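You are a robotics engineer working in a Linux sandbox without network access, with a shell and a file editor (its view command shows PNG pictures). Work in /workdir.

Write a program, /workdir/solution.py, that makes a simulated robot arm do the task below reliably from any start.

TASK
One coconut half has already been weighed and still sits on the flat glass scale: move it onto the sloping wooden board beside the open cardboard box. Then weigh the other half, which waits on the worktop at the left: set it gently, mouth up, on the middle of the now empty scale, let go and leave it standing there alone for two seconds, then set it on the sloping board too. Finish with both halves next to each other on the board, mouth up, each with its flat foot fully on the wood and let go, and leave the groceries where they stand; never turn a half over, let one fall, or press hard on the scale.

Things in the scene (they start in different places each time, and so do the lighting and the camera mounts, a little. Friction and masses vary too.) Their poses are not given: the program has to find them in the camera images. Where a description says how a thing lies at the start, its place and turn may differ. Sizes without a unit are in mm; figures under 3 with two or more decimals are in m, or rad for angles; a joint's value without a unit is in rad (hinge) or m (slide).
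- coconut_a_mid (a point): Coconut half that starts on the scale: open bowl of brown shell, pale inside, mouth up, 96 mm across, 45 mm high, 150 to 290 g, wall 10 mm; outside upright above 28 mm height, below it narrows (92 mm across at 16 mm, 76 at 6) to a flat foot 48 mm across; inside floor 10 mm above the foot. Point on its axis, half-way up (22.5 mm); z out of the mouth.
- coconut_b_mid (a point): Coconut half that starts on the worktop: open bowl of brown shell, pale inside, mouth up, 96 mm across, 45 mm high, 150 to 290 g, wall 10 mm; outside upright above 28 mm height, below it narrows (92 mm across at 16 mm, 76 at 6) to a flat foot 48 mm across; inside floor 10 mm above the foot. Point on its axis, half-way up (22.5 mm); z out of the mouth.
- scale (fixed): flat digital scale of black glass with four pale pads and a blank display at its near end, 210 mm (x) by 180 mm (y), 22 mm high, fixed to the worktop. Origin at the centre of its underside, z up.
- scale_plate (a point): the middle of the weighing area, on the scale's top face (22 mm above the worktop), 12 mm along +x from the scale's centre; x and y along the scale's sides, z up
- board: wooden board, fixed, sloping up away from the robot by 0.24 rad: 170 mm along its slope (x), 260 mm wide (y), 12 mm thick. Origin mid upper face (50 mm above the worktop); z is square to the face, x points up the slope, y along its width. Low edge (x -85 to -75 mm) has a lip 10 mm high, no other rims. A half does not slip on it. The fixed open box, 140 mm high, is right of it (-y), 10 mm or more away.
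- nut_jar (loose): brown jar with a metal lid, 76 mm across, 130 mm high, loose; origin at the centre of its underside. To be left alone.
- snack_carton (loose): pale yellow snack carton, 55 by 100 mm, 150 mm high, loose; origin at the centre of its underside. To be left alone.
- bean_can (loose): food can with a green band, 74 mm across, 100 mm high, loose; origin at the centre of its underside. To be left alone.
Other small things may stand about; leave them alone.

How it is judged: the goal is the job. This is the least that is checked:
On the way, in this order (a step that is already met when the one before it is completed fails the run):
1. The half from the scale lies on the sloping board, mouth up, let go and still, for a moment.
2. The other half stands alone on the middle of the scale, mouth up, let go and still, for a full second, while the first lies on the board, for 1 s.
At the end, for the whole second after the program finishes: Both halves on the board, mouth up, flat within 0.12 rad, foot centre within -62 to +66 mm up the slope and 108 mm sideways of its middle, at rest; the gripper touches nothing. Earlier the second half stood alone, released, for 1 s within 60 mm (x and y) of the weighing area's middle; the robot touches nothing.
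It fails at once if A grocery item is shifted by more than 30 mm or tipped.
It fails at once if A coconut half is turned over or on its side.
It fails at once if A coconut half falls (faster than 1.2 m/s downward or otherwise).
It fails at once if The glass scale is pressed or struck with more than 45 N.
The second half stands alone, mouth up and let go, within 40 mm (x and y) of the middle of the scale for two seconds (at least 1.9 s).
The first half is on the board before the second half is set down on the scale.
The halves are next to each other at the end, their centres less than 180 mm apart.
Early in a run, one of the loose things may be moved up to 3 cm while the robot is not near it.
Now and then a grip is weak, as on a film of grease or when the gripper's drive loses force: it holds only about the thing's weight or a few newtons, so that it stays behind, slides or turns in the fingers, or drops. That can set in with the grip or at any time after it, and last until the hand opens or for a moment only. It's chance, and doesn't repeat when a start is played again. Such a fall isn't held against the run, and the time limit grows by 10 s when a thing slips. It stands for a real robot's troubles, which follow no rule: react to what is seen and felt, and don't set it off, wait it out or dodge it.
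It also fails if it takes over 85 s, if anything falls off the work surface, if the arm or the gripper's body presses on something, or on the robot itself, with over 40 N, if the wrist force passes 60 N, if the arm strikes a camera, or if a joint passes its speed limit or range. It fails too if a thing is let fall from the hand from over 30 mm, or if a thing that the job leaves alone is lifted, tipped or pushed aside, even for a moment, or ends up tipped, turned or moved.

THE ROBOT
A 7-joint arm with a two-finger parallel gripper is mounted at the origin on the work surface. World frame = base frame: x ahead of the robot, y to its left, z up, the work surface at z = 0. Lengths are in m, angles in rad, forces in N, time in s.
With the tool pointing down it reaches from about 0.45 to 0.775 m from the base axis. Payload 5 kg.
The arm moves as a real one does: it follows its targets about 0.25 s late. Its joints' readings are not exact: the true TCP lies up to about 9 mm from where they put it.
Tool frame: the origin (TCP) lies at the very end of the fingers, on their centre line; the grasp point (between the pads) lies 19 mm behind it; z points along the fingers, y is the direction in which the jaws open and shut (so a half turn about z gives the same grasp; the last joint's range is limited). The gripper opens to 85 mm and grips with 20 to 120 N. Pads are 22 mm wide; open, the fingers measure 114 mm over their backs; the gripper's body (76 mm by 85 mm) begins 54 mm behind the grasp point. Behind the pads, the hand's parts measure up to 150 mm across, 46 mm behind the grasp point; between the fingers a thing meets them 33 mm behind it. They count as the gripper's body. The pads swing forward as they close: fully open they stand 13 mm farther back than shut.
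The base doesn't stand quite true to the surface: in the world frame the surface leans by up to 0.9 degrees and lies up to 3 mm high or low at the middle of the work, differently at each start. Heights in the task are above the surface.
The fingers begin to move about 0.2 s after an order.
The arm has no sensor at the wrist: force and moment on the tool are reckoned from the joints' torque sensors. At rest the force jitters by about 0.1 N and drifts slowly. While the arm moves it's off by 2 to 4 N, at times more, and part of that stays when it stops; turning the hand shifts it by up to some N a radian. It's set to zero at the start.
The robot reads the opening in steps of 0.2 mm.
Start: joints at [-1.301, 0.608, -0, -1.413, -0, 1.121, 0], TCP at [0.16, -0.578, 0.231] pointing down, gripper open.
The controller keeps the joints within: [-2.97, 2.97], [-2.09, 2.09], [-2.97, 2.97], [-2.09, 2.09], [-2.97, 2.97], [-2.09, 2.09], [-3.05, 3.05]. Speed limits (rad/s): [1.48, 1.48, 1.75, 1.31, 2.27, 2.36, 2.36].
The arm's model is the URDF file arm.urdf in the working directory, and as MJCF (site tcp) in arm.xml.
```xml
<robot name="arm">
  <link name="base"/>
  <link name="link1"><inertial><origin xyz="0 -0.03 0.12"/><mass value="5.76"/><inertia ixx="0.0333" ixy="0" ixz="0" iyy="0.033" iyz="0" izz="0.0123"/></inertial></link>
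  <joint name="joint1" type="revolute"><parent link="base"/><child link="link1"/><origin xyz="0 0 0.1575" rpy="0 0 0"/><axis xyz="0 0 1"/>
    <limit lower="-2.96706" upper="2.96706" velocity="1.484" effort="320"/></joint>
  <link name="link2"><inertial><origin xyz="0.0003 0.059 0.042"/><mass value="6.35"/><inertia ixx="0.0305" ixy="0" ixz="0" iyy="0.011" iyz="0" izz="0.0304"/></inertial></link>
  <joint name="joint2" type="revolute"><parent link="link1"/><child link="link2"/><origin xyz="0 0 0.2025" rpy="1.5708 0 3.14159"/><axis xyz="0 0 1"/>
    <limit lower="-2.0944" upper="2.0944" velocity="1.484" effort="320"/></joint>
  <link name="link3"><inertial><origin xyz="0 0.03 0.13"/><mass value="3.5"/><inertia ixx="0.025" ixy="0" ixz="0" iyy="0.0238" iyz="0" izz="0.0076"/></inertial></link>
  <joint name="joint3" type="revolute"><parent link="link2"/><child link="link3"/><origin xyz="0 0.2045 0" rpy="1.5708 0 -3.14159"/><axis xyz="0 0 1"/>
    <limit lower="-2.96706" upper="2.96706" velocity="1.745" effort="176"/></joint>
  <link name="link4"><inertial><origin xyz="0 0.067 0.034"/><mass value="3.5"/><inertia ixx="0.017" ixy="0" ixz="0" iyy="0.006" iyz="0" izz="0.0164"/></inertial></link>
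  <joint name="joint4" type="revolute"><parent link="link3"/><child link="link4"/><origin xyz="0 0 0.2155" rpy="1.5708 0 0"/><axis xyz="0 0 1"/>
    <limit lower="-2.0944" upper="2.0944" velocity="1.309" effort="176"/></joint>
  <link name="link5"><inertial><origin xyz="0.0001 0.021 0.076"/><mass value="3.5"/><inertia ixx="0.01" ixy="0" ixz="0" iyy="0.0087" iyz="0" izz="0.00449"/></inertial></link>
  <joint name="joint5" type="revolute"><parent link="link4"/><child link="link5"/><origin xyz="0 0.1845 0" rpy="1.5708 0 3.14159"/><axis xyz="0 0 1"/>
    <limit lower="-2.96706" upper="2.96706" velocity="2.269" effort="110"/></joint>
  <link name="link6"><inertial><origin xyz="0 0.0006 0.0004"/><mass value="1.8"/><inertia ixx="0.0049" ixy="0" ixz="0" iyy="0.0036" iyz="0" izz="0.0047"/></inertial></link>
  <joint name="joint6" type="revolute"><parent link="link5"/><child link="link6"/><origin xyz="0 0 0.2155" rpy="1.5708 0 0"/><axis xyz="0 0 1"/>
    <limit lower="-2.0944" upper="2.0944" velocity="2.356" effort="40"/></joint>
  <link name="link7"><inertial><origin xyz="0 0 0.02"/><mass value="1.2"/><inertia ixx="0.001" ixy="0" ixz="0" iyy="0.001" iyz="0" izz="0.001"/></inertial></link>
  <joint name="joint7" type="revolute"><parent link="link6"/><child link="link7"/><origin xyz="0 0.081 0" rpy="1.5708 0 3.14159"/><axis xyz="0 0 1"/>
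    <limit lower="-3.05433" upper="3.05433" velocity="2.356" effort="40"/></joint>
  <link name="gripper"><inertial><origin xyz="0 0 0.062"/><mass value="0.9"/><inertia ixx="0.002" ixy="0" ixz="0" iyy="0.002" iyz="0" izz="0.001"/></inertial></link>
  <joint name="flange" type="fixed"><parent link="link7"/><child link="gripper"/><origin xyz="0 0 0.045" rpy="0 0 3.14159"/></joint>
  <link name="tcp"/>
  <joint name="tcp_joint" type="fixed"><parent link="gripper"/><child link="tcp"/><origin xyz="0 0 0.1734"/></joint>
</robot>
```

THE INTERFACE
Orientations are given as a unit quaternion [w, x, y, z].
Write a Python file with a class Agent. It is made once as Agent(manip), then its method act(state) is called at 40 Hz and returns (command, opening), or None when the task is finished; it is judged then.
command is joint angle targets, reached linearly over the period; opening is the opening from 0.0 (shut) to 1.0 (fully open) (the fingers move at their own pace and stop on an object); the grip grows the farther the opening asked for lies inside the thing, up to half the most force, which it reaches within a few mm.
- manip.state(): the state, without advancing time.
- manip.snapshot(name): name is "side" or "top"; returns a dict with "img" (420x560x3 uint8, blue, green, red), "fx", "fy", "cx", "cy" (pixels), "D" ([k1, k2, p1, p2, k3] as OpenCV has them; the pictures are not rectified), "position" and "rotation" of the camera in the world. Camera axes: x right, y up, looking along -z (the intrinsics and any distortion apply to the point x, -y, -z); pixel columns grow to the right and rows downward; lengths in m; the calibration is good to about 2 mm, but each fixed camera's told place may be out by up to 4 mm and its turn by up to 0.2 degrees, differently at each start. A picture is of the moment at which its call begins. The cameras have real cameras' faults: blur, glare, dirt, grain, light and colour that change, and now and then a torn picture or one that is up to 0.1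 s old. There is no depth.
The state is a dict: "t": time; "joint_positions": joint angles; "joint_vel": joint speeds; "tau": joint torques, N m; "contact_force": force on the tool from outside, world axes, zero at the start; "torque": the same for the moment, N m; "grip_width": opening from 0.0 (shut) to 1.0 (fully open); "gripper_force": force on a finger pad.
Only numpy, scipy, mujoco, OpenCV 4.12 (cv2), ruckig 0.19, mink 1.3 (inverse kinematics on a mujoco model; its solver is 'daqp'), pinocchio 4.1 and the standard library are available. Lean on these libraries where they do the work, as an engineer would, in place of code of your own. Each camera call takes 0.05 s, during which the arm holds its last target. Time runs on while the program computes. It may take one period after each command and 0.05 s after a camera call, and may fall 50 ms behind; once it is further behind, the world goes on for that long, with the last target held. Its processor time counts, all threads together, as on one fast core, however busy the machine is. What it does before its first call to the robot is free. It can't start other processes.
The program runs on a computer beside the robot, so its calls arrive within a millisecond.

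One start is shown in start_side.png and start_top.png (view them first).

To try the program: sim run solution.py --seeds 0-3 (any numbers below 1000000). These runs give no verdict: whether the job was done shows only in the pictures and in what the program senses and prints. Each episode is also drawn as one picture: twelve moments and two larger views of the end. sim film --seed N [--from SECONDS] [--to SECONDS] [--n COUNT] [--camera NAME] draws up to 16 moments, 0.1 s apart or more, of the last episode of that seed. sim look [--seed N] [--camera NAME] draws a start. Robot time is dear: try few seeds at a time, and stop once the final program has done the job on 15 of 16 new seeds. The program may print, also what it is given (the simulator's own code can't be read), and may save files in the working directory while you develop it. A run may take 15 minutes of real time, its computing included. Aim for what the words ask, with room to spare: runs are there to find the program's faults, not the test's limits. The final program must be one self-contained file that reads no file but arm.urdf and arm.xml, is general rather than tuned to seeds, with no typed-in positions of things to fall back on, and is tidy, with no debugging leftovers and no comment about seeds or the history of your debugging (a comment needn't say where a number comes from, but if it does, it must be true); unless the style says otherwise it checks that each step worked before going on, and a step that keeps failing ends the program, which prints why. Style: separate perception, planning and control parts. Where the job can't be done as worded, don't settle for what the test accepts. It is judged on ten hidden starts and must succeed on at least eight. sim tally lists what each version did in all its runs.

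View /workdir/start_side.png

View /workdir/start_top.png

```bash
cd /workdir; ls -la; cat arm.xml; sim --help; nproc; python -V
```

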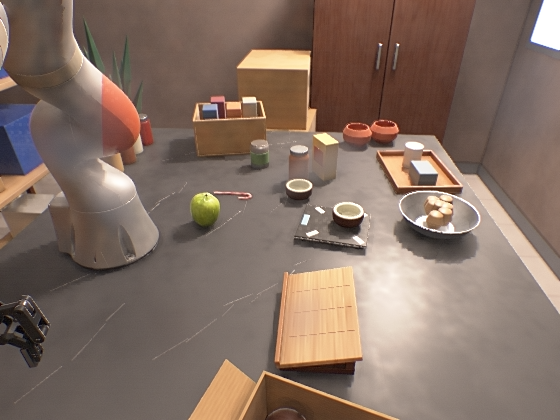

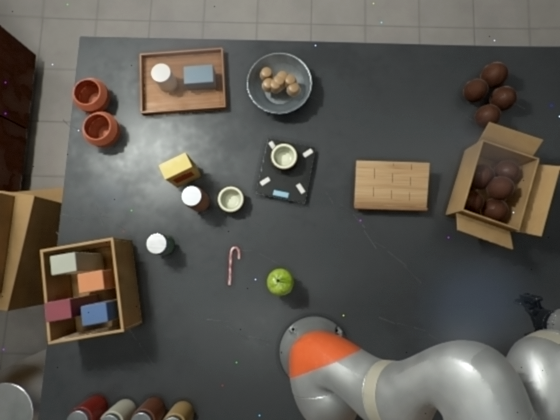

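```text
total 576
drwxr-xr-x  3 agent agent   4096 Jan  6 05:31 .
drwxr-xr-x 23 root  root    4096 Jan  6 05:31 ..
-rw-r--r--  1 agent agent   3293 Jan  1  1970 arm.urdf
-rw-r--r--  1 agent agent   2247 Jan  1  1970 arm.xml
drwxr-xr-x  2 agent agent   4096 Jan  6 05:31 pics
-rw-r--r--  1 agent agent 303196 Jan  1  1970 start_side.png
-rw-r--r--  1 agent agent 261751 Jan  1  1970 start_top.png
<mujoco model="arm">
  <compiler angle="radian" eulerseq="XYZ"/>
  <worldbody>
    <body name="link1" pos="0 0 0.1575" euler="0 0 0">
      <joint name="joint1" axis="0 0 1" range="-2.96706 2.96706" armature="6.59"/>
      <inertial pos="0 -0.03 0.12" mass="5.76" fullinertia="0.0333 0.033 0.0123 0 0 0"/>
      <body name="link2" pos="0 0 0.2025" euler="1.5708 0 3.14159">
        <joint name="joint2" axis="0 0 1" range="-2.0944 2.0944" armature="6.58"/>
        <inertial pos="0.0003 0.059 0.042" mass="6.35" fullinertia="0.0305 0.011 0.0304 0 0 0"/>
        <body name="link3" pos="0 0.2045 0" euler="1.5708 0 -3.14159">
          <joint name="joint3" axis="0 0 1" range="-2.96706 2.96706" armature="3.12"/>
          <inertial pos="0 0.03 0.13" mass="3.5" fullinertia="0.025 0.0238 0.0076 0 0 0"/>
          <body name="link4" pos="0 0 0.2155" euler="1.5708 0 0">
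            <joint name="joint4" axis="0 0 1" range="-2.0944 2.0944" armature="3.12"/>
            <inertial pos="0 0.067 0.034" mass="3.5" fullinertia="0.017 0.006 0.0164 0 0 0"/>
            <body name="link5" pos="0 0.1845 0" euler="1.5708 0 3.14159">
              <joint name="joint5" axis="0 0 1" range="-2.96706 2.96706" armature="1.76"/>
              <inertial pos="0.0001 0.021 0.076" mass="3.5" fullinertia="0.01 0.0087 0.00449 0 0 0"/>
              <body name="link6" pos="0 0 0.2155" euler="1.5708 0 0">
                <joint name="joint6" axis="0 0 1" range="-2.0944 2.0944" armature="0.512"/>
                <inertial pos="0 0.0006 0.0004" mass="1.8" fullinertia="0.0049 0.0036 0.0047 0 0 0"/>
                <body name="link7" pos="0 0.081 0" euler="1.5708 0 3.14159">
                  <joint name="joint7" axis="0 0 1" range="-3.05433 3.05433" armature="0.504"/>
                  <inertial pos="0 0 0.02" mass="1.2" fullinertia="0.001 0.001 0.001 0 0 0"/>
                  <body name="gripper" pos="0 0 0.045" euler="0 0 3.14159">
                    <inertial pos="0 0 0.062" mass="0.9" diaginertia="0.002 0.002 0.001"/>
                    <site name="tcp" pos="0 0 0.1734"/>
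                  </body>
                </body>
              </body>
            </body>
          </body>
        </body>
      </body>
    </body>
  </worldbody>
</mujoco>usage: sim [-h] {run,look,film,tally} ...

positional arguments:
  {run,look,film,tally}

options:
  -h, --help            show this help message and exit
4
Python 3.13.15
```

```bash
cd /workdir; for c in run look film tally; do sim $c --help; done; sim look --seed 1; ls pics; pip list 2>/dev/null
```

```text
usage: sim run [-h] [--seeds SEEDS] [--film] program

positional arguments:
  program

options:
  -h, --help     show this help message and exit
  --seeds SEEDS
  --film
usage: sim look [-h] [--seed SEED] [--camera CAMERA]

options:
  -h, --help       show this help message and exit
  --seed SEED
  --camera CAMERA
usage: sim film [-h] [--seed SEED] [--from START] [--to STOP] [--n N]
                [--camera CAMERA]

options:
  -h, --help       show this help message and exit
  --seed SEED
  --from START
  --to STOP
  --n N
  --camera CAMERA
usage: sim tally [-h] [program]

positional arguments:
  program

options:
  -h, --help  show this help message and exit
picture: /workdir/pics/look_1.png
look_1.png
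```

View /workdir/pics/look_1.png

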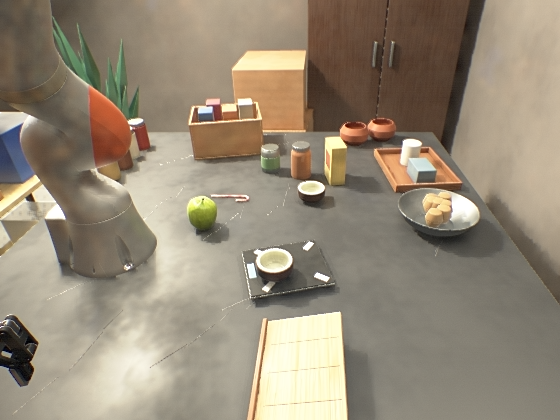

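```bash
cd /workdir; mkdir -p data dev; cat > dev/capture.py <<'E'
import pickle, os, time, numpy as np
class Agent:
    def __init__(s, manip):
        s.m=manip
    def act(s, st):
        d={'top':[], 'side':[], 'st':st}
        for i in range(4):
            for c in ('top','side'):
                d[c].append(s.m.snapshot(c))
        k="%08x"%(abs(hash(tuple(np.round(d['top'][0]['position'],6))))%2**32)
        pickle.dump(d,open('/workdir/data/cap_%s.pkl'%k,'wb'))
        print('KEY',k)
        for c in ('top','side'):
            print({a:b for a,b in d[c][0].items() if a!='img'})
        print(st)
        return None
E
time sim run dev/capture.py --seeds 0-1; ls data pics
```

```text
seed 0: ran (1.7 s)
  peaks (forces smoothed over 0.04 s; joint_speed as a share of its limit): {'wrist_N': 0.03, 'joint_speed': 0.0}
  printed:
    KEY b76d927d
    {'fx': 381.5233333333333, 'fy': 381.5233333333333, 'cx': 279.5, 'cy': 209.5, 'D': array([-0.05,  0.06,  0.  ,  0.  ,  0.  ]), 'position': array([0.30609895, 0.10391139, 1.37636994]), 'rotation': array([-0.70278551, -0.05607119,  0.05155462,  0.70731228])}
    {'fx': 377.475, 'fy': 377.06666666666666, 'cx': 287.94083333333333, 'cy': 210.02499999999998, 'D': array([-5.457e-02,  6.415e-02,  2.800e-04, -1.000e-05, -2.073e-02]), 'position': array([ 0.57296025, -0.85439178,  0.6599133 ]), 'rotation': array([0.87218765, 0.48790454, 0.01282262, 0.03276344])}
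    {'t': 0.0, 'joint_positions': array([-1.30101512e+00,  6.07791789e-01,  2.90954533e-05, -1.41319383e+00,
           -1.92838946e-07,  1.12055930e+00,  2.85760599e-05]), 'joint_vel': array([-1.20318026e-03, -6.79503068e-04, -1.35519992e-03, -6.21397589e-04,
            8.04309403e-04,  1.50301785e-03,  4.98233033e-05]), 'tau': array([-1.09935194e-01, -5.78960209e+01, -4.61152848e-01,  2.40987749e+01,
           -6.52274081e-01, -3.43362208e-02,  7.37084269e-03]), 'contact_force': array([0., 0., 0.]), 'torque': array([-0.00376118, -0.00243287, -0.00565742]), 'gripper_force': 0.0, 'grip_width': 0.9994379391100702}
seed 1: ran (1.7 s)
  peaks (forces smoothed over 0.04 s; joint_speed as a share of its limit): {'wrist_N': 0.02, 'joint_speed': 0.0}
  printed:
    KEY 01c184c9
    {'fx': 381.5233333333333, 'fy': 381.5233333333333, 'cx': 279.5, 'cy': 209.5, 'D': array([-0.05,  0.06,  0.  ,  0.  ,  0.  ]), 'position': array([0.30807592, 0.1263698 , 1.39878385]), 'rotation': array([-0.69802523, -0.05232552,  0.05184869,  0.71227419])}
    {'fx': 377.475, 'fy': 377.06666666666666, 'cx': 287.94083333333333, 'cy': 210.02499999999998, 'D': array([-5.457e-02,  6.415e-02,  2.800e-04, -1.000e-05, -2.073e-02]), 'position': array([ 0.58074275, -0.83375236,  0.67929437]), 'rotation': array([0.87776626, 0.47806086, 0.02802895, 0.0140921 ])}
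    {'t': 0.0, 'joint_positions': array([-1.30099670e+00,  6.07808533e-01,  3.25324423e-06, -1.41321210e+00,
            5.14715630e-06,  1.12060766e+00, -7.77693953e-06]), 'joint_vel': array([-0.00114376, -0.00014285,  0.00162238,  0.00100882,  0.00089373,
            0.00157102,  0.00050754]), 'tau': array([ 7.19530499e-01, -5.80783019e+01, -6.54707742e-02,  2.40300689e+01,
           -6.07969481e-01, -1.61880759e-02,  7.38470133e-03]), 'contact_force': array([0., 0., 0.]), 'torque': array([ 0.0055828 , -0.01277318,  0.00377908]), 'gripper_force': 0.0, 'grip_width': 0.9994379391100702}
2 run
data:
cap_01c184c9.pkl
cap_b76d927d.pkl

pics:
look_1.png

real	0m3.898s
user	0m0.023s
sys	0m0.005s
```

```bash
cd /workdir; mv data/cap_b76d927d.pkl data/s0.pkl; mv data/cap_01c184c9.pkl data/s1.pkl; sed -i '/for c in (.top.,.side.):$/{n;/print/s/print.*/pass/}; /print(st)/d' dev/capture.py; sim run dev/capture.py --seeds 2-15 > /tmp/o.txt; awk '/^seed/{s=$2; sub(":","",s)} /KEY/{print "mv data/cap_"$2".pkl data/s"s".pkl"}' /tmp/o.txt | sh; ls data
cat > dev/mont.py <<'E'
import pickle,cv2,numpy as np
for c in ('top','side'):
  for g in range(2):
    ims=[pickle.load(open(f'data/s{i}.pkl','rb'))[c][0]['img'] for i in range(g*8,g*8+8)]+[np.zeros((420,560,3),np.uint8)]
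    cv2.imwrite(f'pics/m_{c}{g}.png',np.vstack([np.hstack(ims[i*3:i*3+3]) for i in range(3)]))
E
python dev/mont.py
```

View /workdir/pics/m_top0.png

View /workdir/pics/m_top1.png

View /workdir/pics/m_side0.png

View /workdir/pics/m_side1.png

```text
s0.pkl
s1.pkl
s10.pkl
s11.pkl
s12.pkl
s13.pkl
s14.pkl
s15.pkl
s2.pkl
s3.pkl
s4.pkl
s5.pkl
s6.pkl
s7.pkl
s8.pkl
s9.pkl
```

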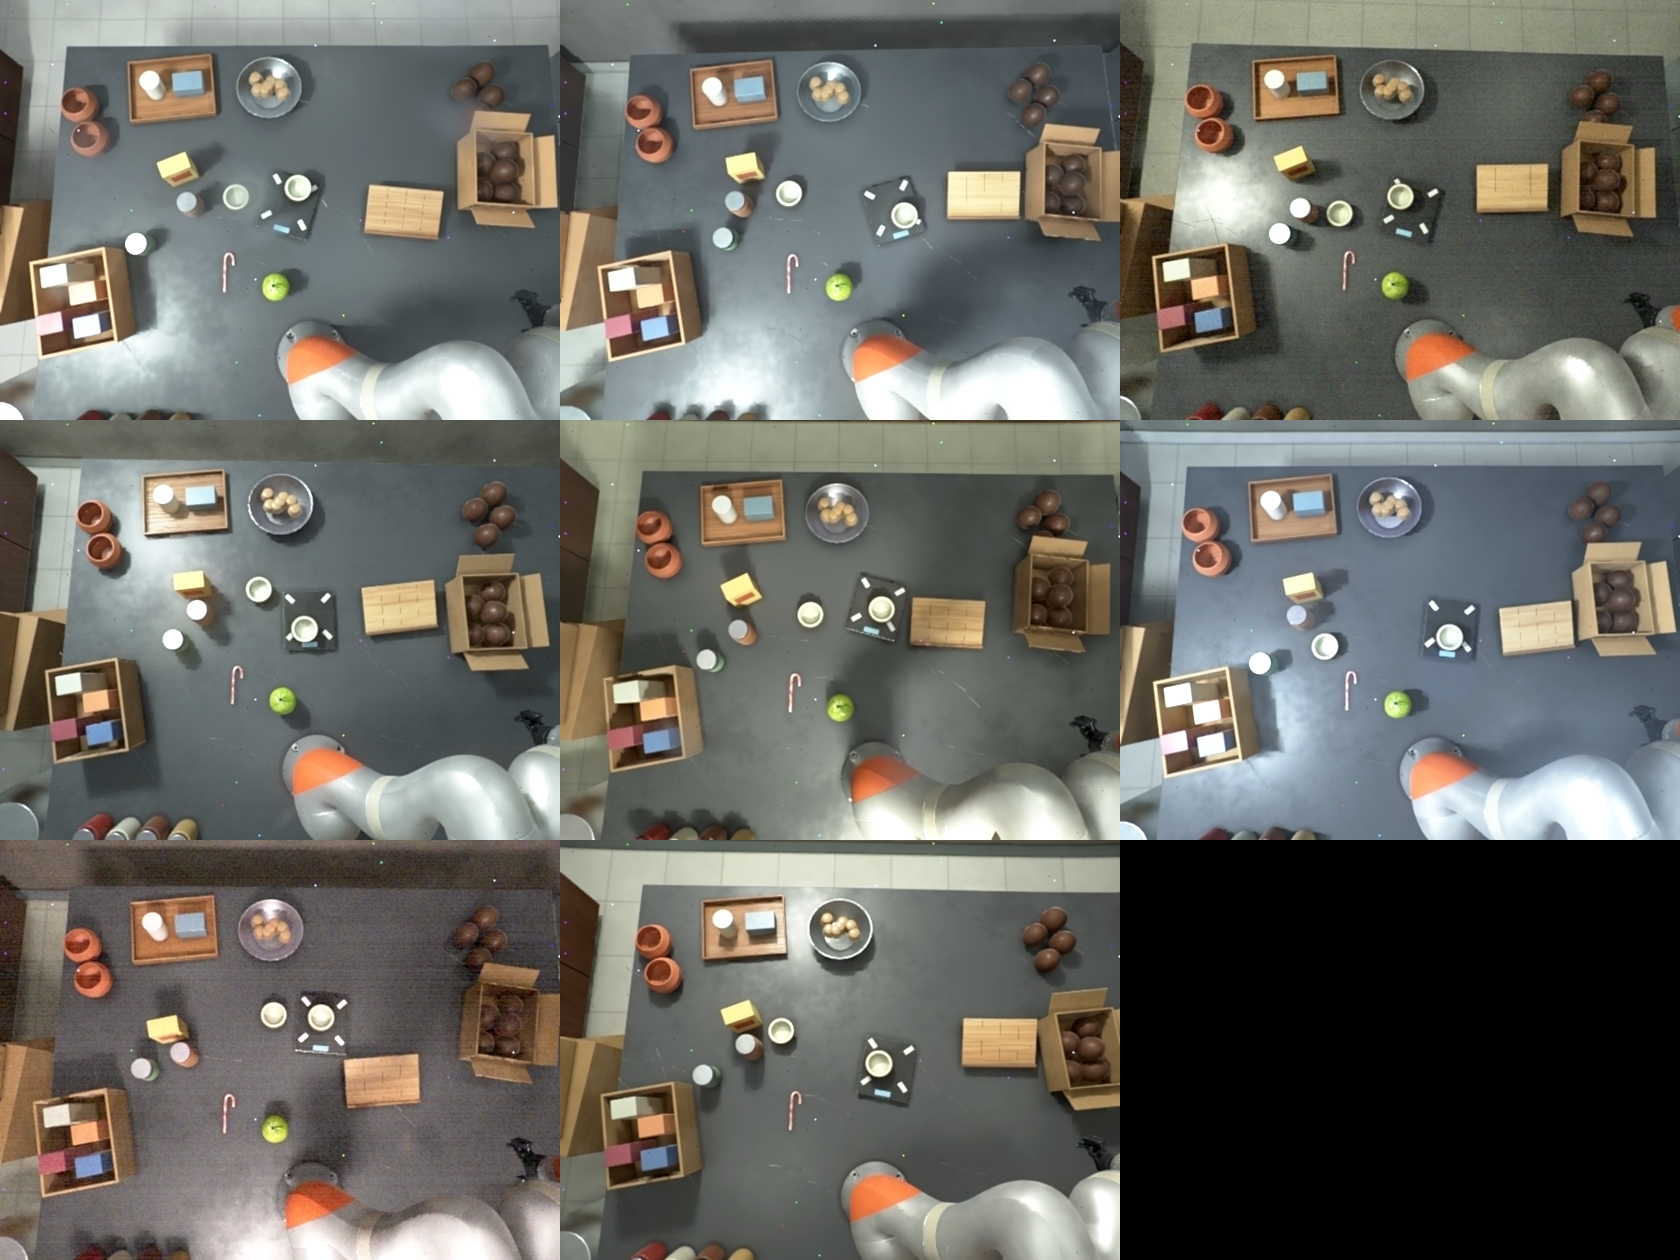

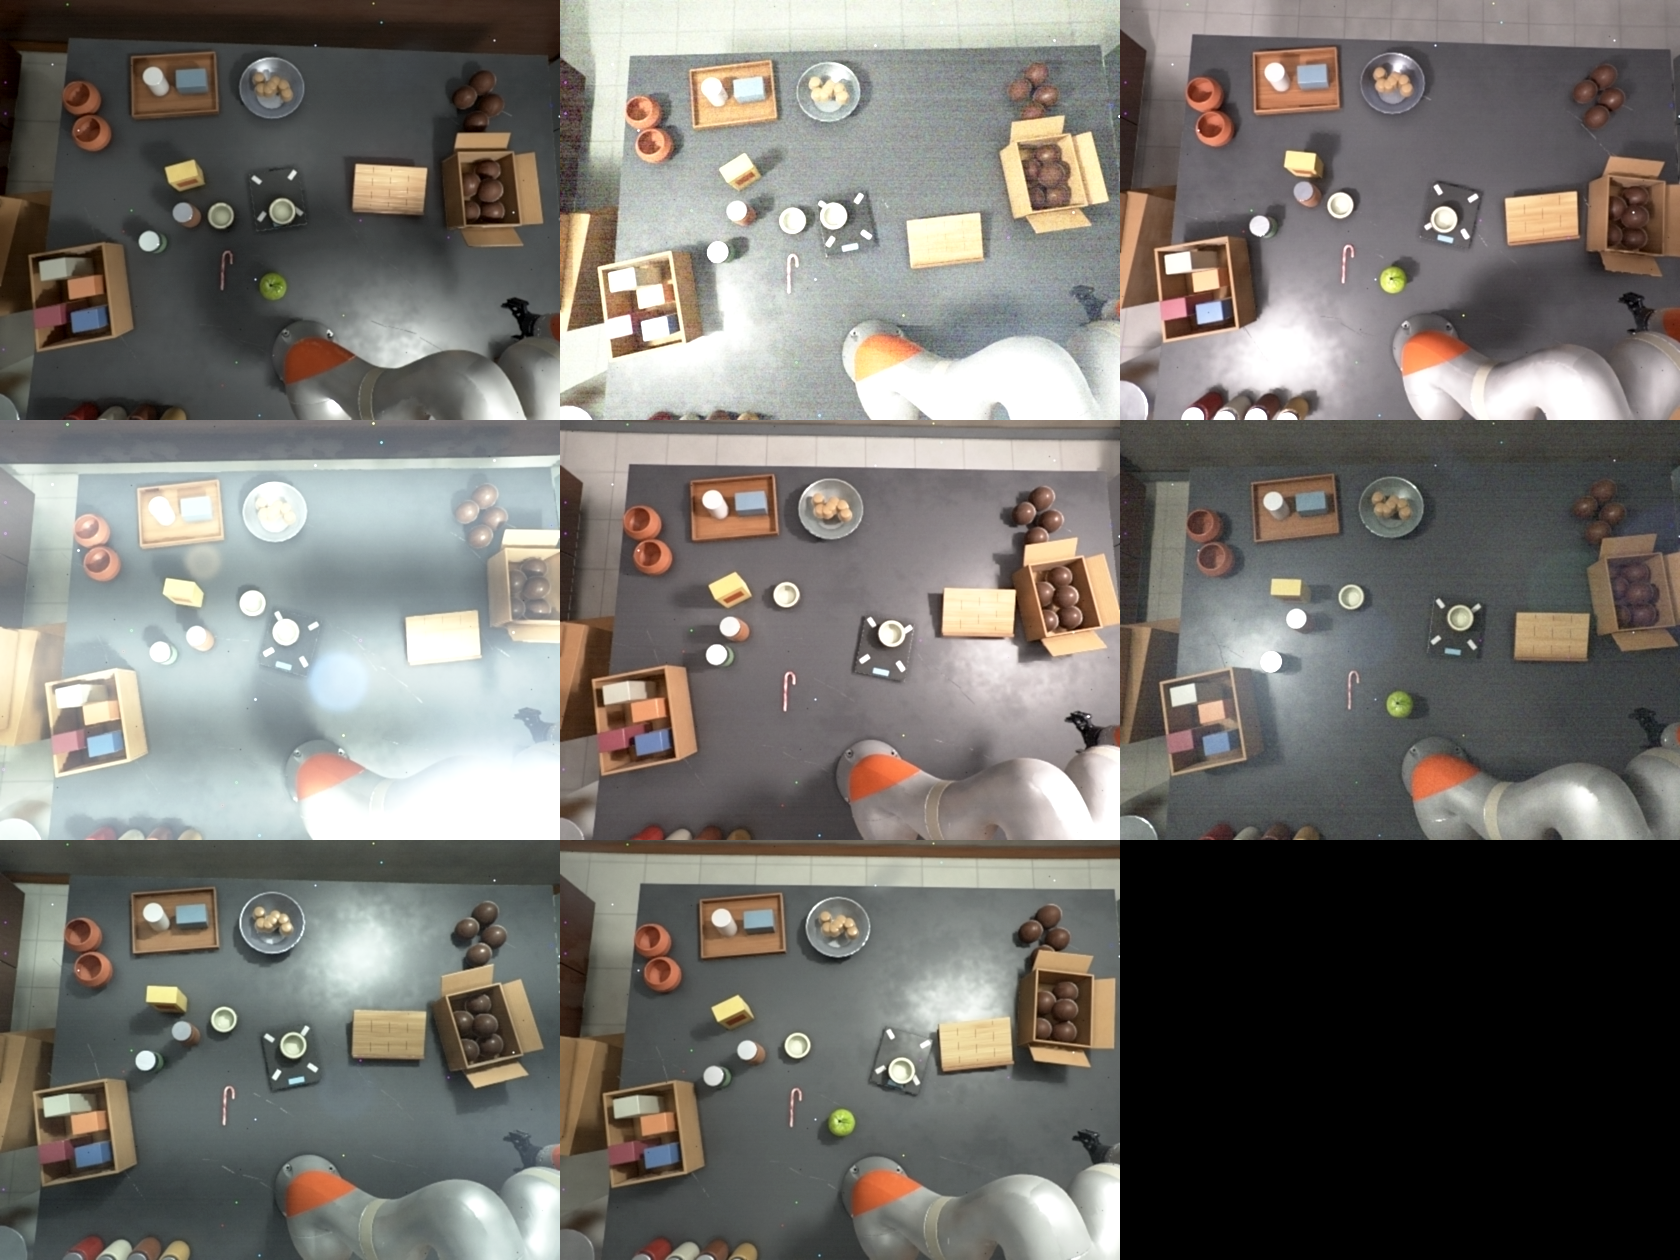

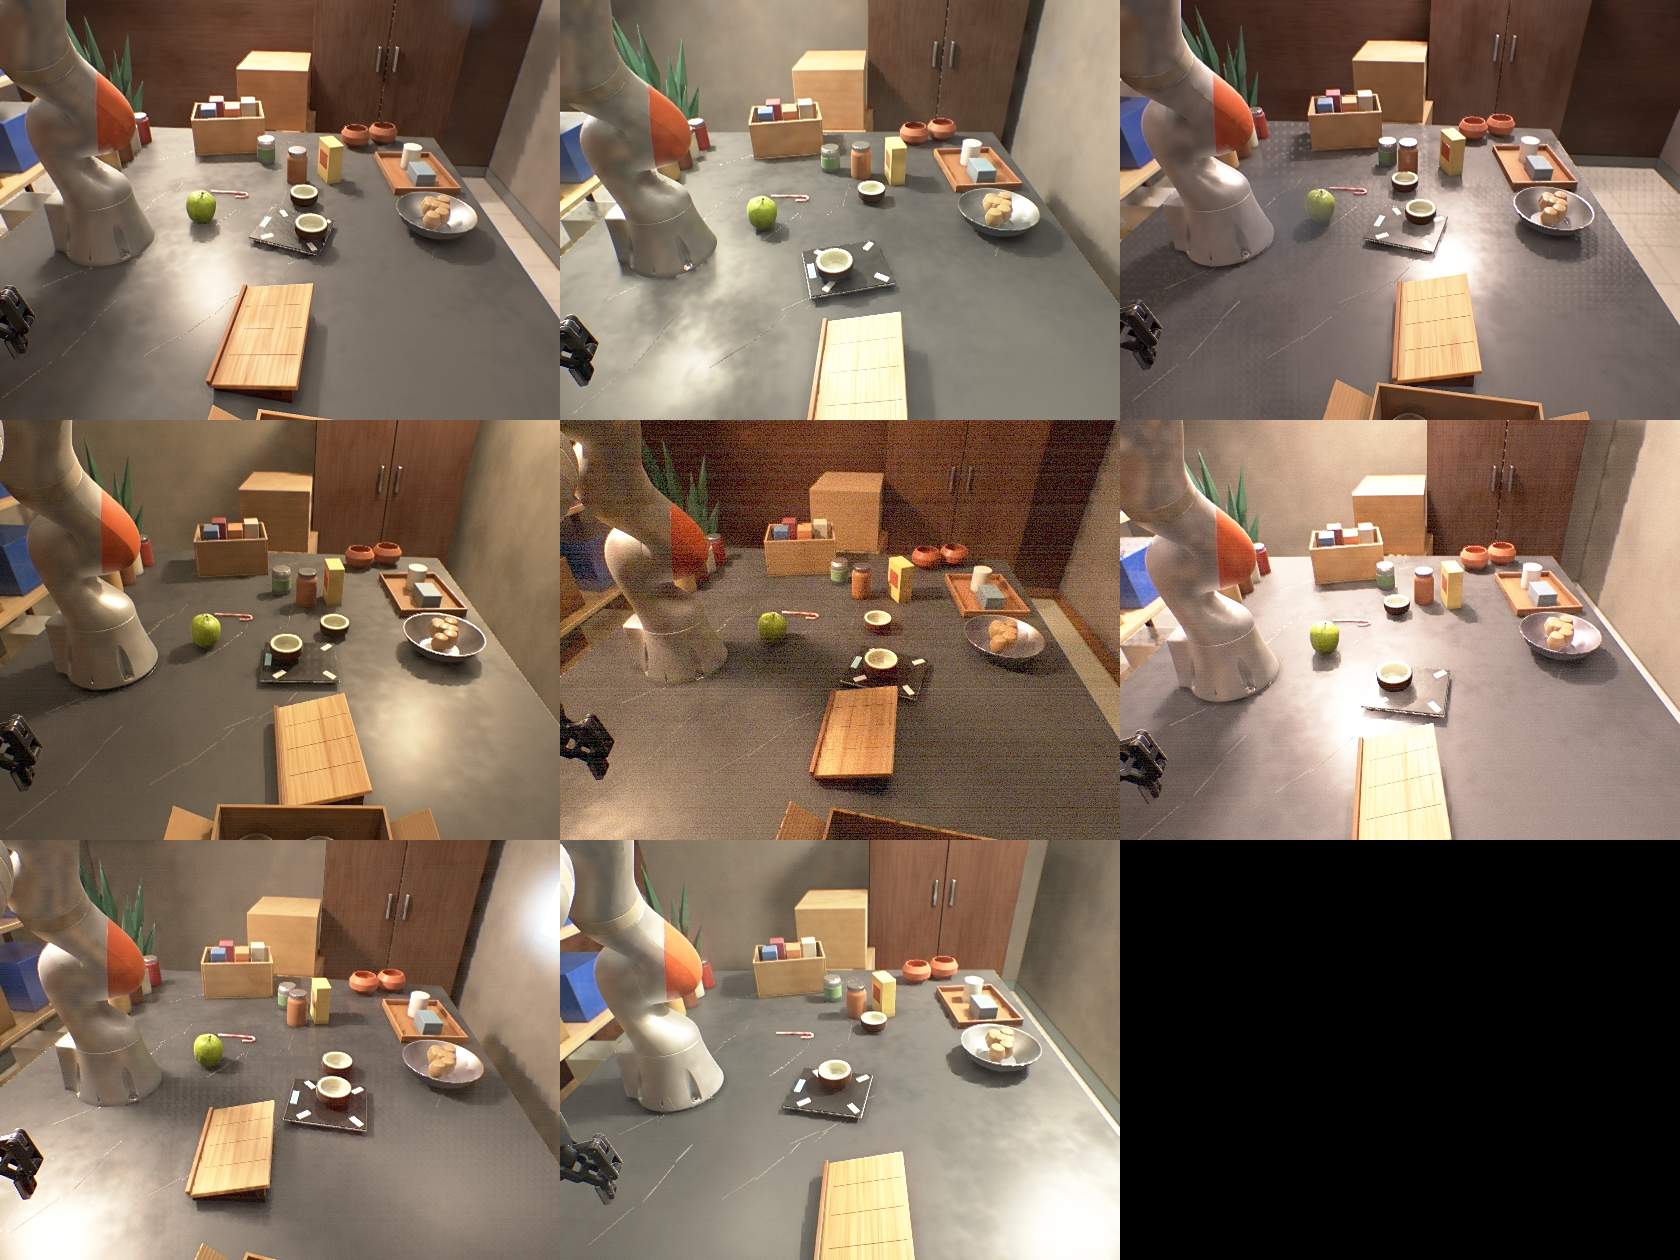

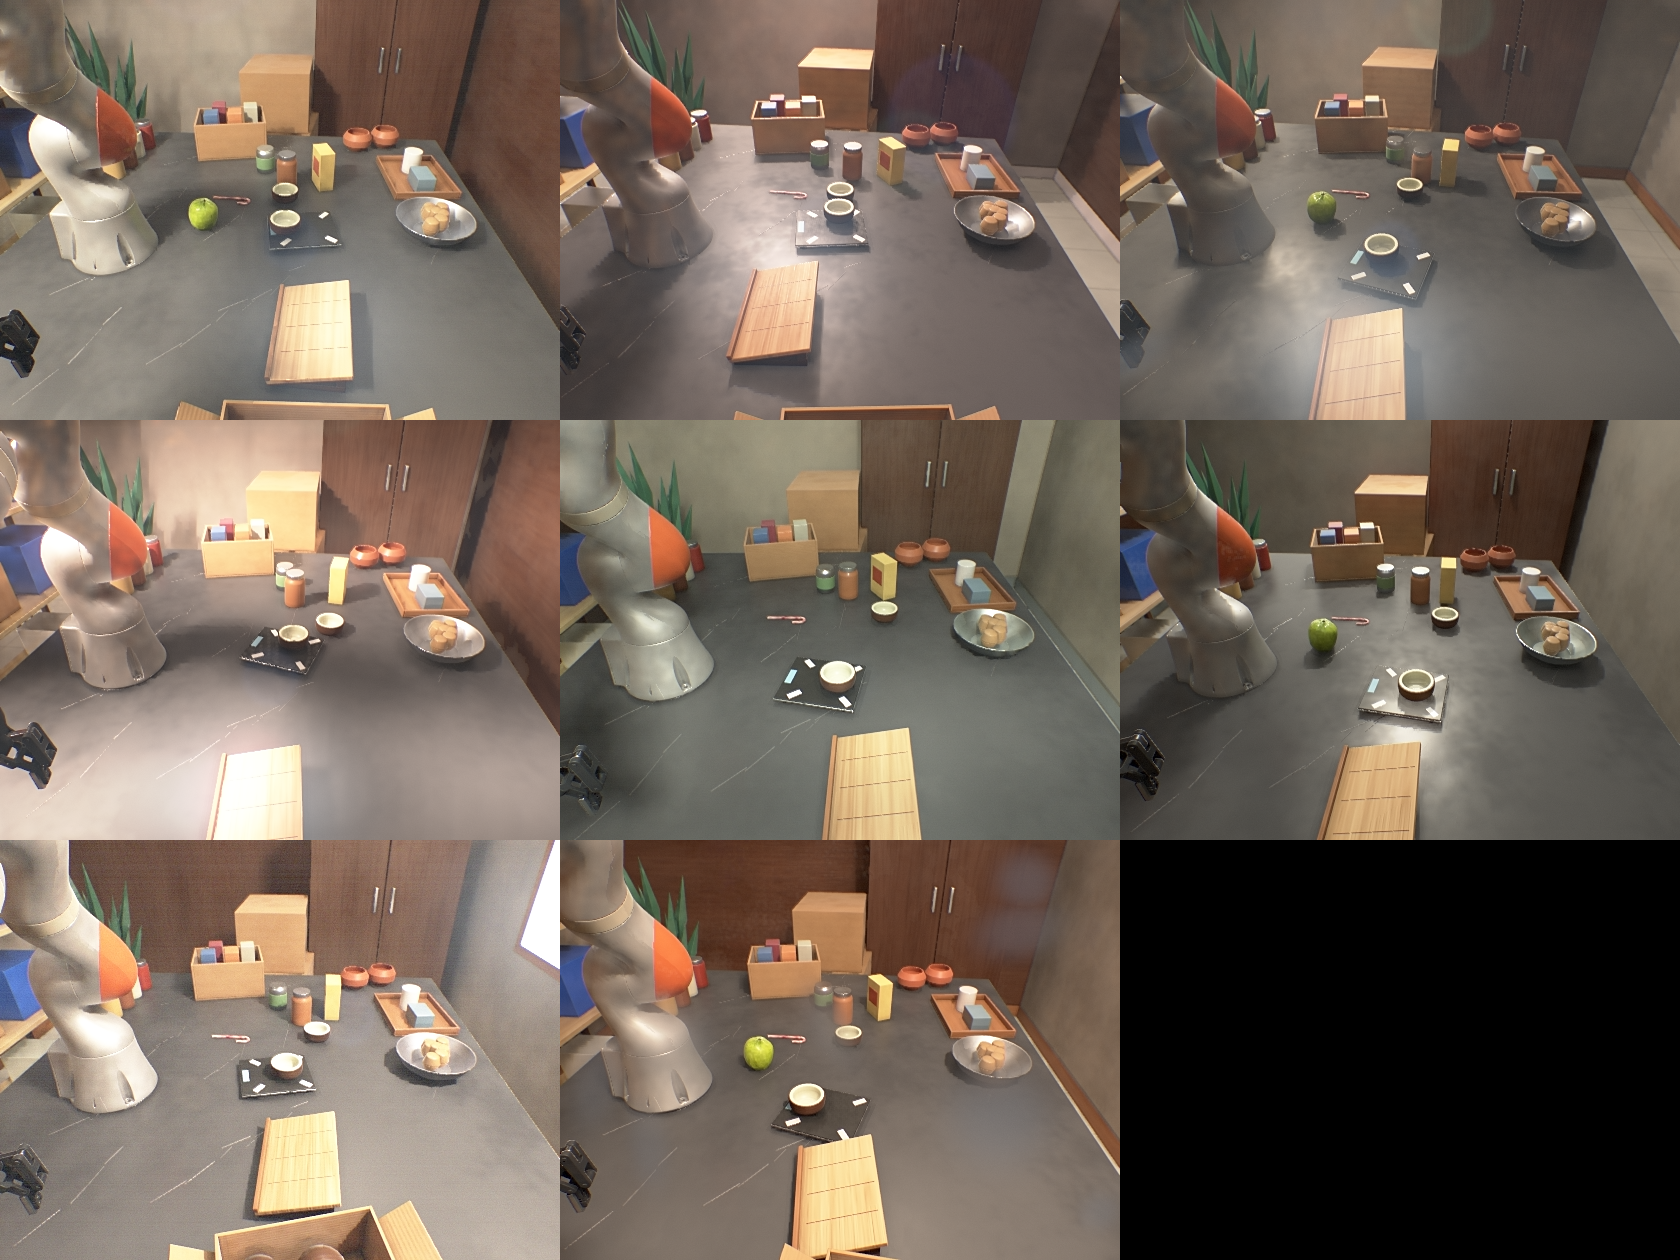

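```bash
cd /workdir; cat > dev/common.py <<'E'
import pickle,cv2,numpy as np
from scipy.spatial.transform import Rotation as R
def load(i): return pickle.load(open(f'/workdir/data/s{i}.pkl','rb'))
def proj(s,P):
    q=s['rotation']; Rw=R.from_quat([q[1],q[2],q[3],q[0]]).as_matrix()@np.diag([1,-1,-1])
    c=(P-s['position'])@Rw
    x,y=c[...,0]/c[...,2],c[...,1]/c[...,2]; k1,k2,p1,p2,k3=s['D']; r=x*x+y*y
    f=1+r*(k1+r*(k2+r*k3))
    return np.stack([s['fx']*(x*f+2*p1*x*y+p2*(r+2*x*x))+s['cx'], s['fy']*(y*f+p1*(r+2*y*y)+2*p2*x*y)+s['cy']],-1)
def ortho(s,img,z,x0,x1,y0,y1,res):
    X,Y=np.meshgrid(np.arange(x1,x0,-res),np.arange(y1,y0,-res),indexing='ij')
    uv=proj(s,np.stack([X,Y,X*0+z],-1)).astype(np.float32)
    return cv2.remap(img,uv[...,0],uv[...,1],cv2.INTER_CUBIC)
E
cat > dev/o.py <<'E'
from common import *
rows=[]
for i in (0,9,11,4,8):
    d=load(i); r=[]
    for c in ('top','side'):
        im=np.median([s['img'] for s in d[c]],0).astype(np.uint8)
        r.append(ortho(d[c][0],im,0.022,0.38,0.76,-0.4,0.55,0.001))
    rows.append(np.hstack(r))
cv2.imwrite('pics/o.png',np.vstack(rows))
for i in range(16):
    d=load(i); print(i,[[round(s['img'].mean()) for s in d[c]] for c in ('top','side')],[round(float(np.std(d[c][0]['img'].astype(float)-d[c][1]['img'])),1) for c in ('top','side')], np.abs(d['top'][0]['position']-d['top'][3]['position']).max())
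E
python dev/o.py
```

View /workdir/pics/o.png

```text
0 [[132, 130, 130, 135], [105, 105, 105, 105]] [1.1, 1.3] 0.0
1 [[124, 126, 127, 127], [137, 136, 136, 136]] [1.2, 3.1] 0.0
2 [[103, 103, 104, 100], [104, 104, 104, 104]] [5.3, 1.3] 0.0
3 [[112, 112, 112, 112], [100, 100, 100, 100]] [1.7, 3.0] 0.0
4 [[108, 108, 110, 110], [90, 89, 89, 89]] [4.5, 18.0] 0.0
5 [[136, 143, 143, 143], [153, 153, 153, 153]] [2.2, 5.6] 0.0
6 [[104, 103, 99, 101], [125, 125, 126, 126]] [6.9, 7.0] 0.0
7 [[114, 118, 111, 112], [142, 142, 142, 142]] [1.7, 3.3] 0.0
8 [[73, 77, 76, 75], [120, 120, 120, 120]] [5.7, 2.3] 0.0
9 [[181, 181, 181, 186], [106, 106, 106, 106]] [8.5, 1.6] 0.0
10 [[124, 124, 124, 124], [103, 103, 103, 102]] [1.6, 6.9] 0.0
11 [[190, 185, 185, 188], [142, 141, 141, 141]] [21.8, 19.3] 0.0
12 [[131, 131, 131, 131], [107, 107, 107, 107]] [1.7, 9.0] 0.0
13 [[96, 95, 96, 96], [91, 91, 91, 91]] [4.4, 1.3] 0.0
14 [[106, 111, 114, 116], [147, 147, 147, 147]] [13.7, 4.8] 0.0
15 [[112, 112, 124, 112], [107, 107, 107, 107]] [1.3, 2.3] 0.0
```

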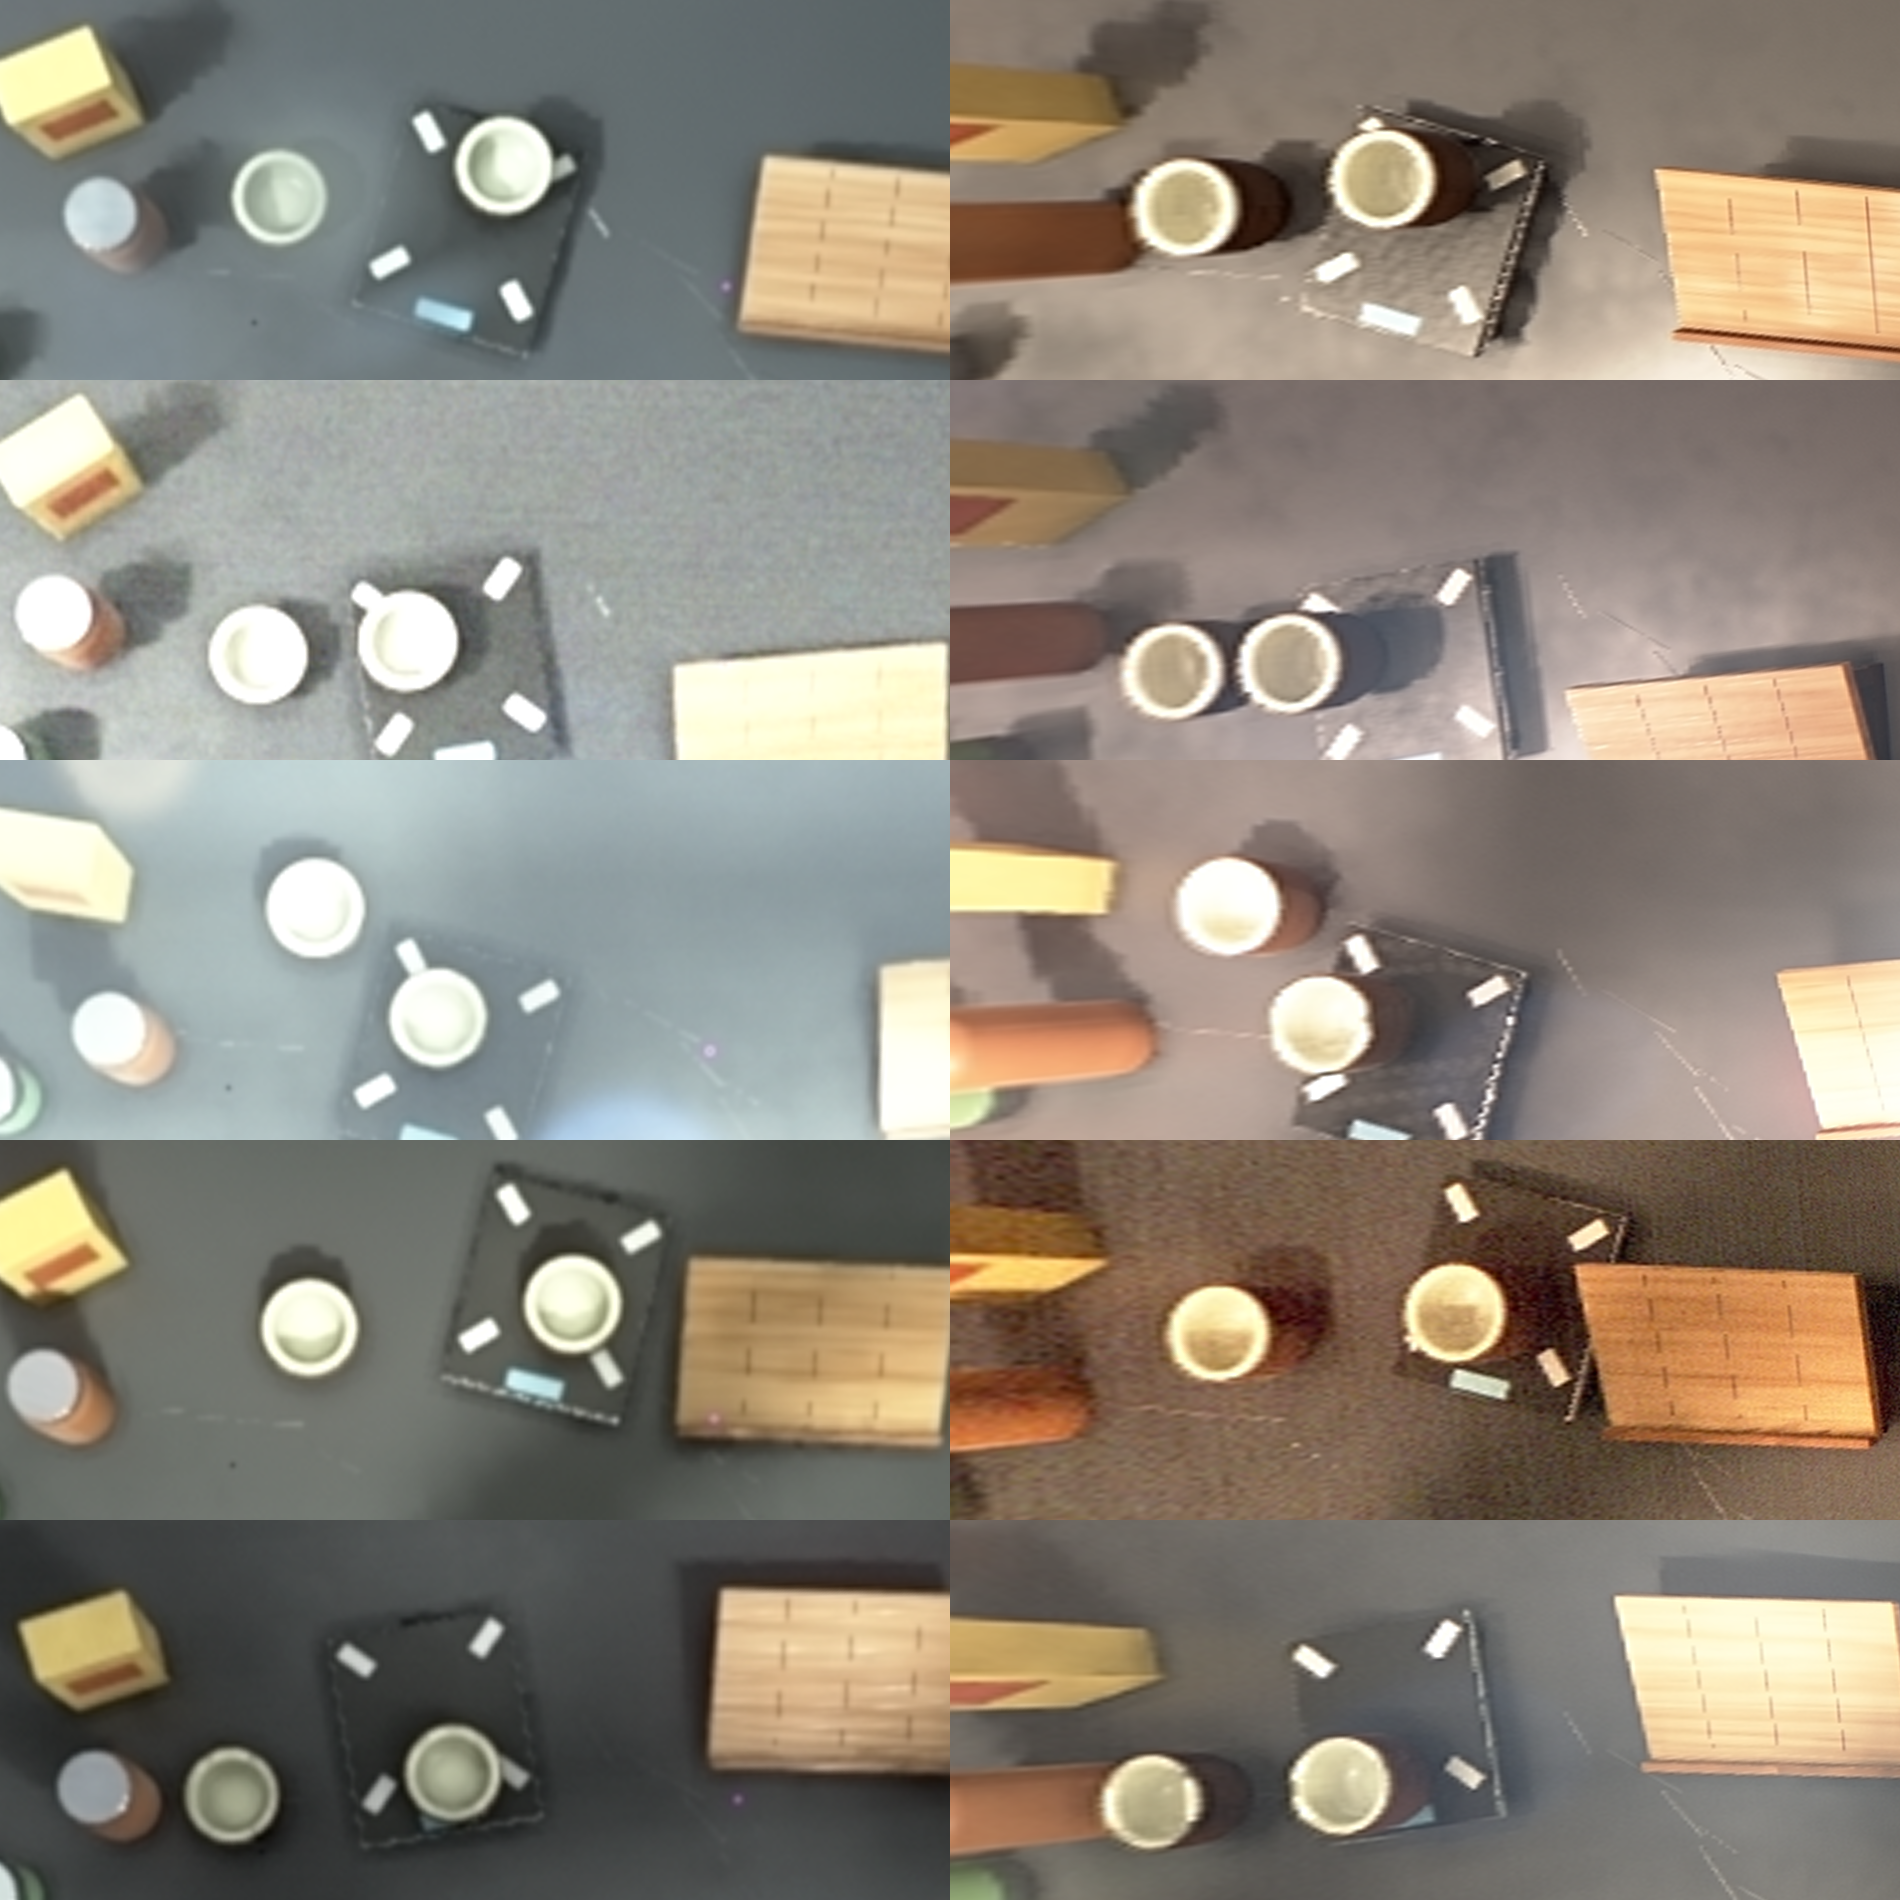

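```bash
cd /workdir; cat > dev/dyn.py <<'E'
import numpy as np, mujoco, mink, pickle
class Agent:
    def __init__(s, manip):
        s.m=mujoco.MjModel.from_xml_path('arm.xml'); s.c=mink.Configuration(s.m); s.d=mujoco.MjData(s.m)
        s.log=[]; s.g=None; s.o=1.0
    def ik(s,p,q):
        s.c.update(q); t=mink.FrameTask('tcp','site',1.,1.); t.set_target(mink.SE3.from_rotation_and_translation(mink.SO3.from_matrix(s.R),np.array(p)))
        for i in range(8): s.c.integrate_inplace(mink.solve_ik(s.c,[t],1.,'daqp',1e-6),1.)
        return s.c.q.copy()
    def fk(s,q):
        s.d.qpos[:]=q; mujoco.mj_kinematics(s.m,s.d); return s.d.site_xpos[0].copy(), s.d.site_xmat[0].reshape(3,3).copy()
    def run(s):
        s.q=s.st['joint_positions'].copy(); s.p,s.R=s.fk(s.q); print(s.R)
        def line(p,T):
            p0=s.p.copy(); n=int(T*40)
            for i in range(n):
                u=(i+1)/n; u=u**3*(10-15*u+6*u*u); s.p=p0+(np.array(p)-p0)*u; s.q=s.ik(s.p,s.q); yield
        s.o=0.
        yield from line([0.16,-0.578,0.03],1.5)
        for i in range(20): yield
        for v in (0.008,0.015,0.025):
            F=[]
            while s.p[2]>-0.03:
                s.p[2]-=v/40; s.q=s.ik(s.p,s.q); yield
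                F.append(s.st['contact_force'][2])
                if len(F)>22 and F[-1]-np.median(F[-12:-3])>3: break
            s.p=s.fk(s.st['joint_positions'])[0]; print(v,s.st['t'],s.p); s.q=s.ik(s.p,s.q)
            for i in range(30): yield
            yield from line(s.p+[0,0,0.025],0.6)
            for i in range(20): yield
        s.o=0.7
        for i in range(40): yield
    def act(s,st):
        s.st=st
        if s.g is None: s.g=s.run()
        try: next(s.g)
        except StopIteration:
            pickle.dump(np.array(s.log),open('data/dyn.pkl','wb')); return None
        s.log.append([st['t'],s.p[2],s.fk(st['joint_positions'])[0][2],*st['contact_force'],st['grip_width'],st['gripper_force'],s.o])
        return s.q,s.o
E
sim run dev/dyn.py --seeds 0; python -c "import matplotlib" ; python - <<'E'
import pickle,numpy as np
np.set_printoptions(precision=2,suppress=True,linewidth=150,threshold=100000)
L=pickle.load(open('/workdir/data/dyn.pkl','rb')); L[:,1:3]*=1000; L[:,6]*=85
k=[i for i in range(len(L)) if i%6==0 or abs(L[i,5]-L[i-1,5])>0.7]
print(L[k])
E
```

```text
seed 0: stopped at 13.55 s: the force at the wrist passed 60 N (13.55 s)
  peaks (forces smoothed over 0.04 s; joint_speed as a share of its limit): {'wrist_N': 62.39, 'joint_speed': 0.23}
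  printed:
    [[ 2.66518454e-01 -9.63829815e-01  2.96760158e-05]
     [-9.63829815e-01 -2.66518455e-01 -3.85670669e-05]
     [ 4.50812949e-05 -1.83237938e-05 -9.99999999e-01]]
    0.008 6.625 [ 0.16000817 -0.57799651 -0.00510404]
    0.015 10.4 [ 0.16001036 -0.577992   -0.00535767]
    0.025 13.5 [ 0.16002854 -0.57803106 -0.00550367]
seed 0 drawn, picture: /workdir/pics/film_17_0.png
1 run
Traceback (most recent call last):
  File "<string>", line 1, in <module>
    import matplotlib
ModuleNotFoundError: No module named 'matplotlib'
Traceback (most recent call last):
  File "<stdin>", line 3, in <module>
FileNotFoundError: [Errno 2] No such file or directory: '/workdir/data/dyn.pkl'
```

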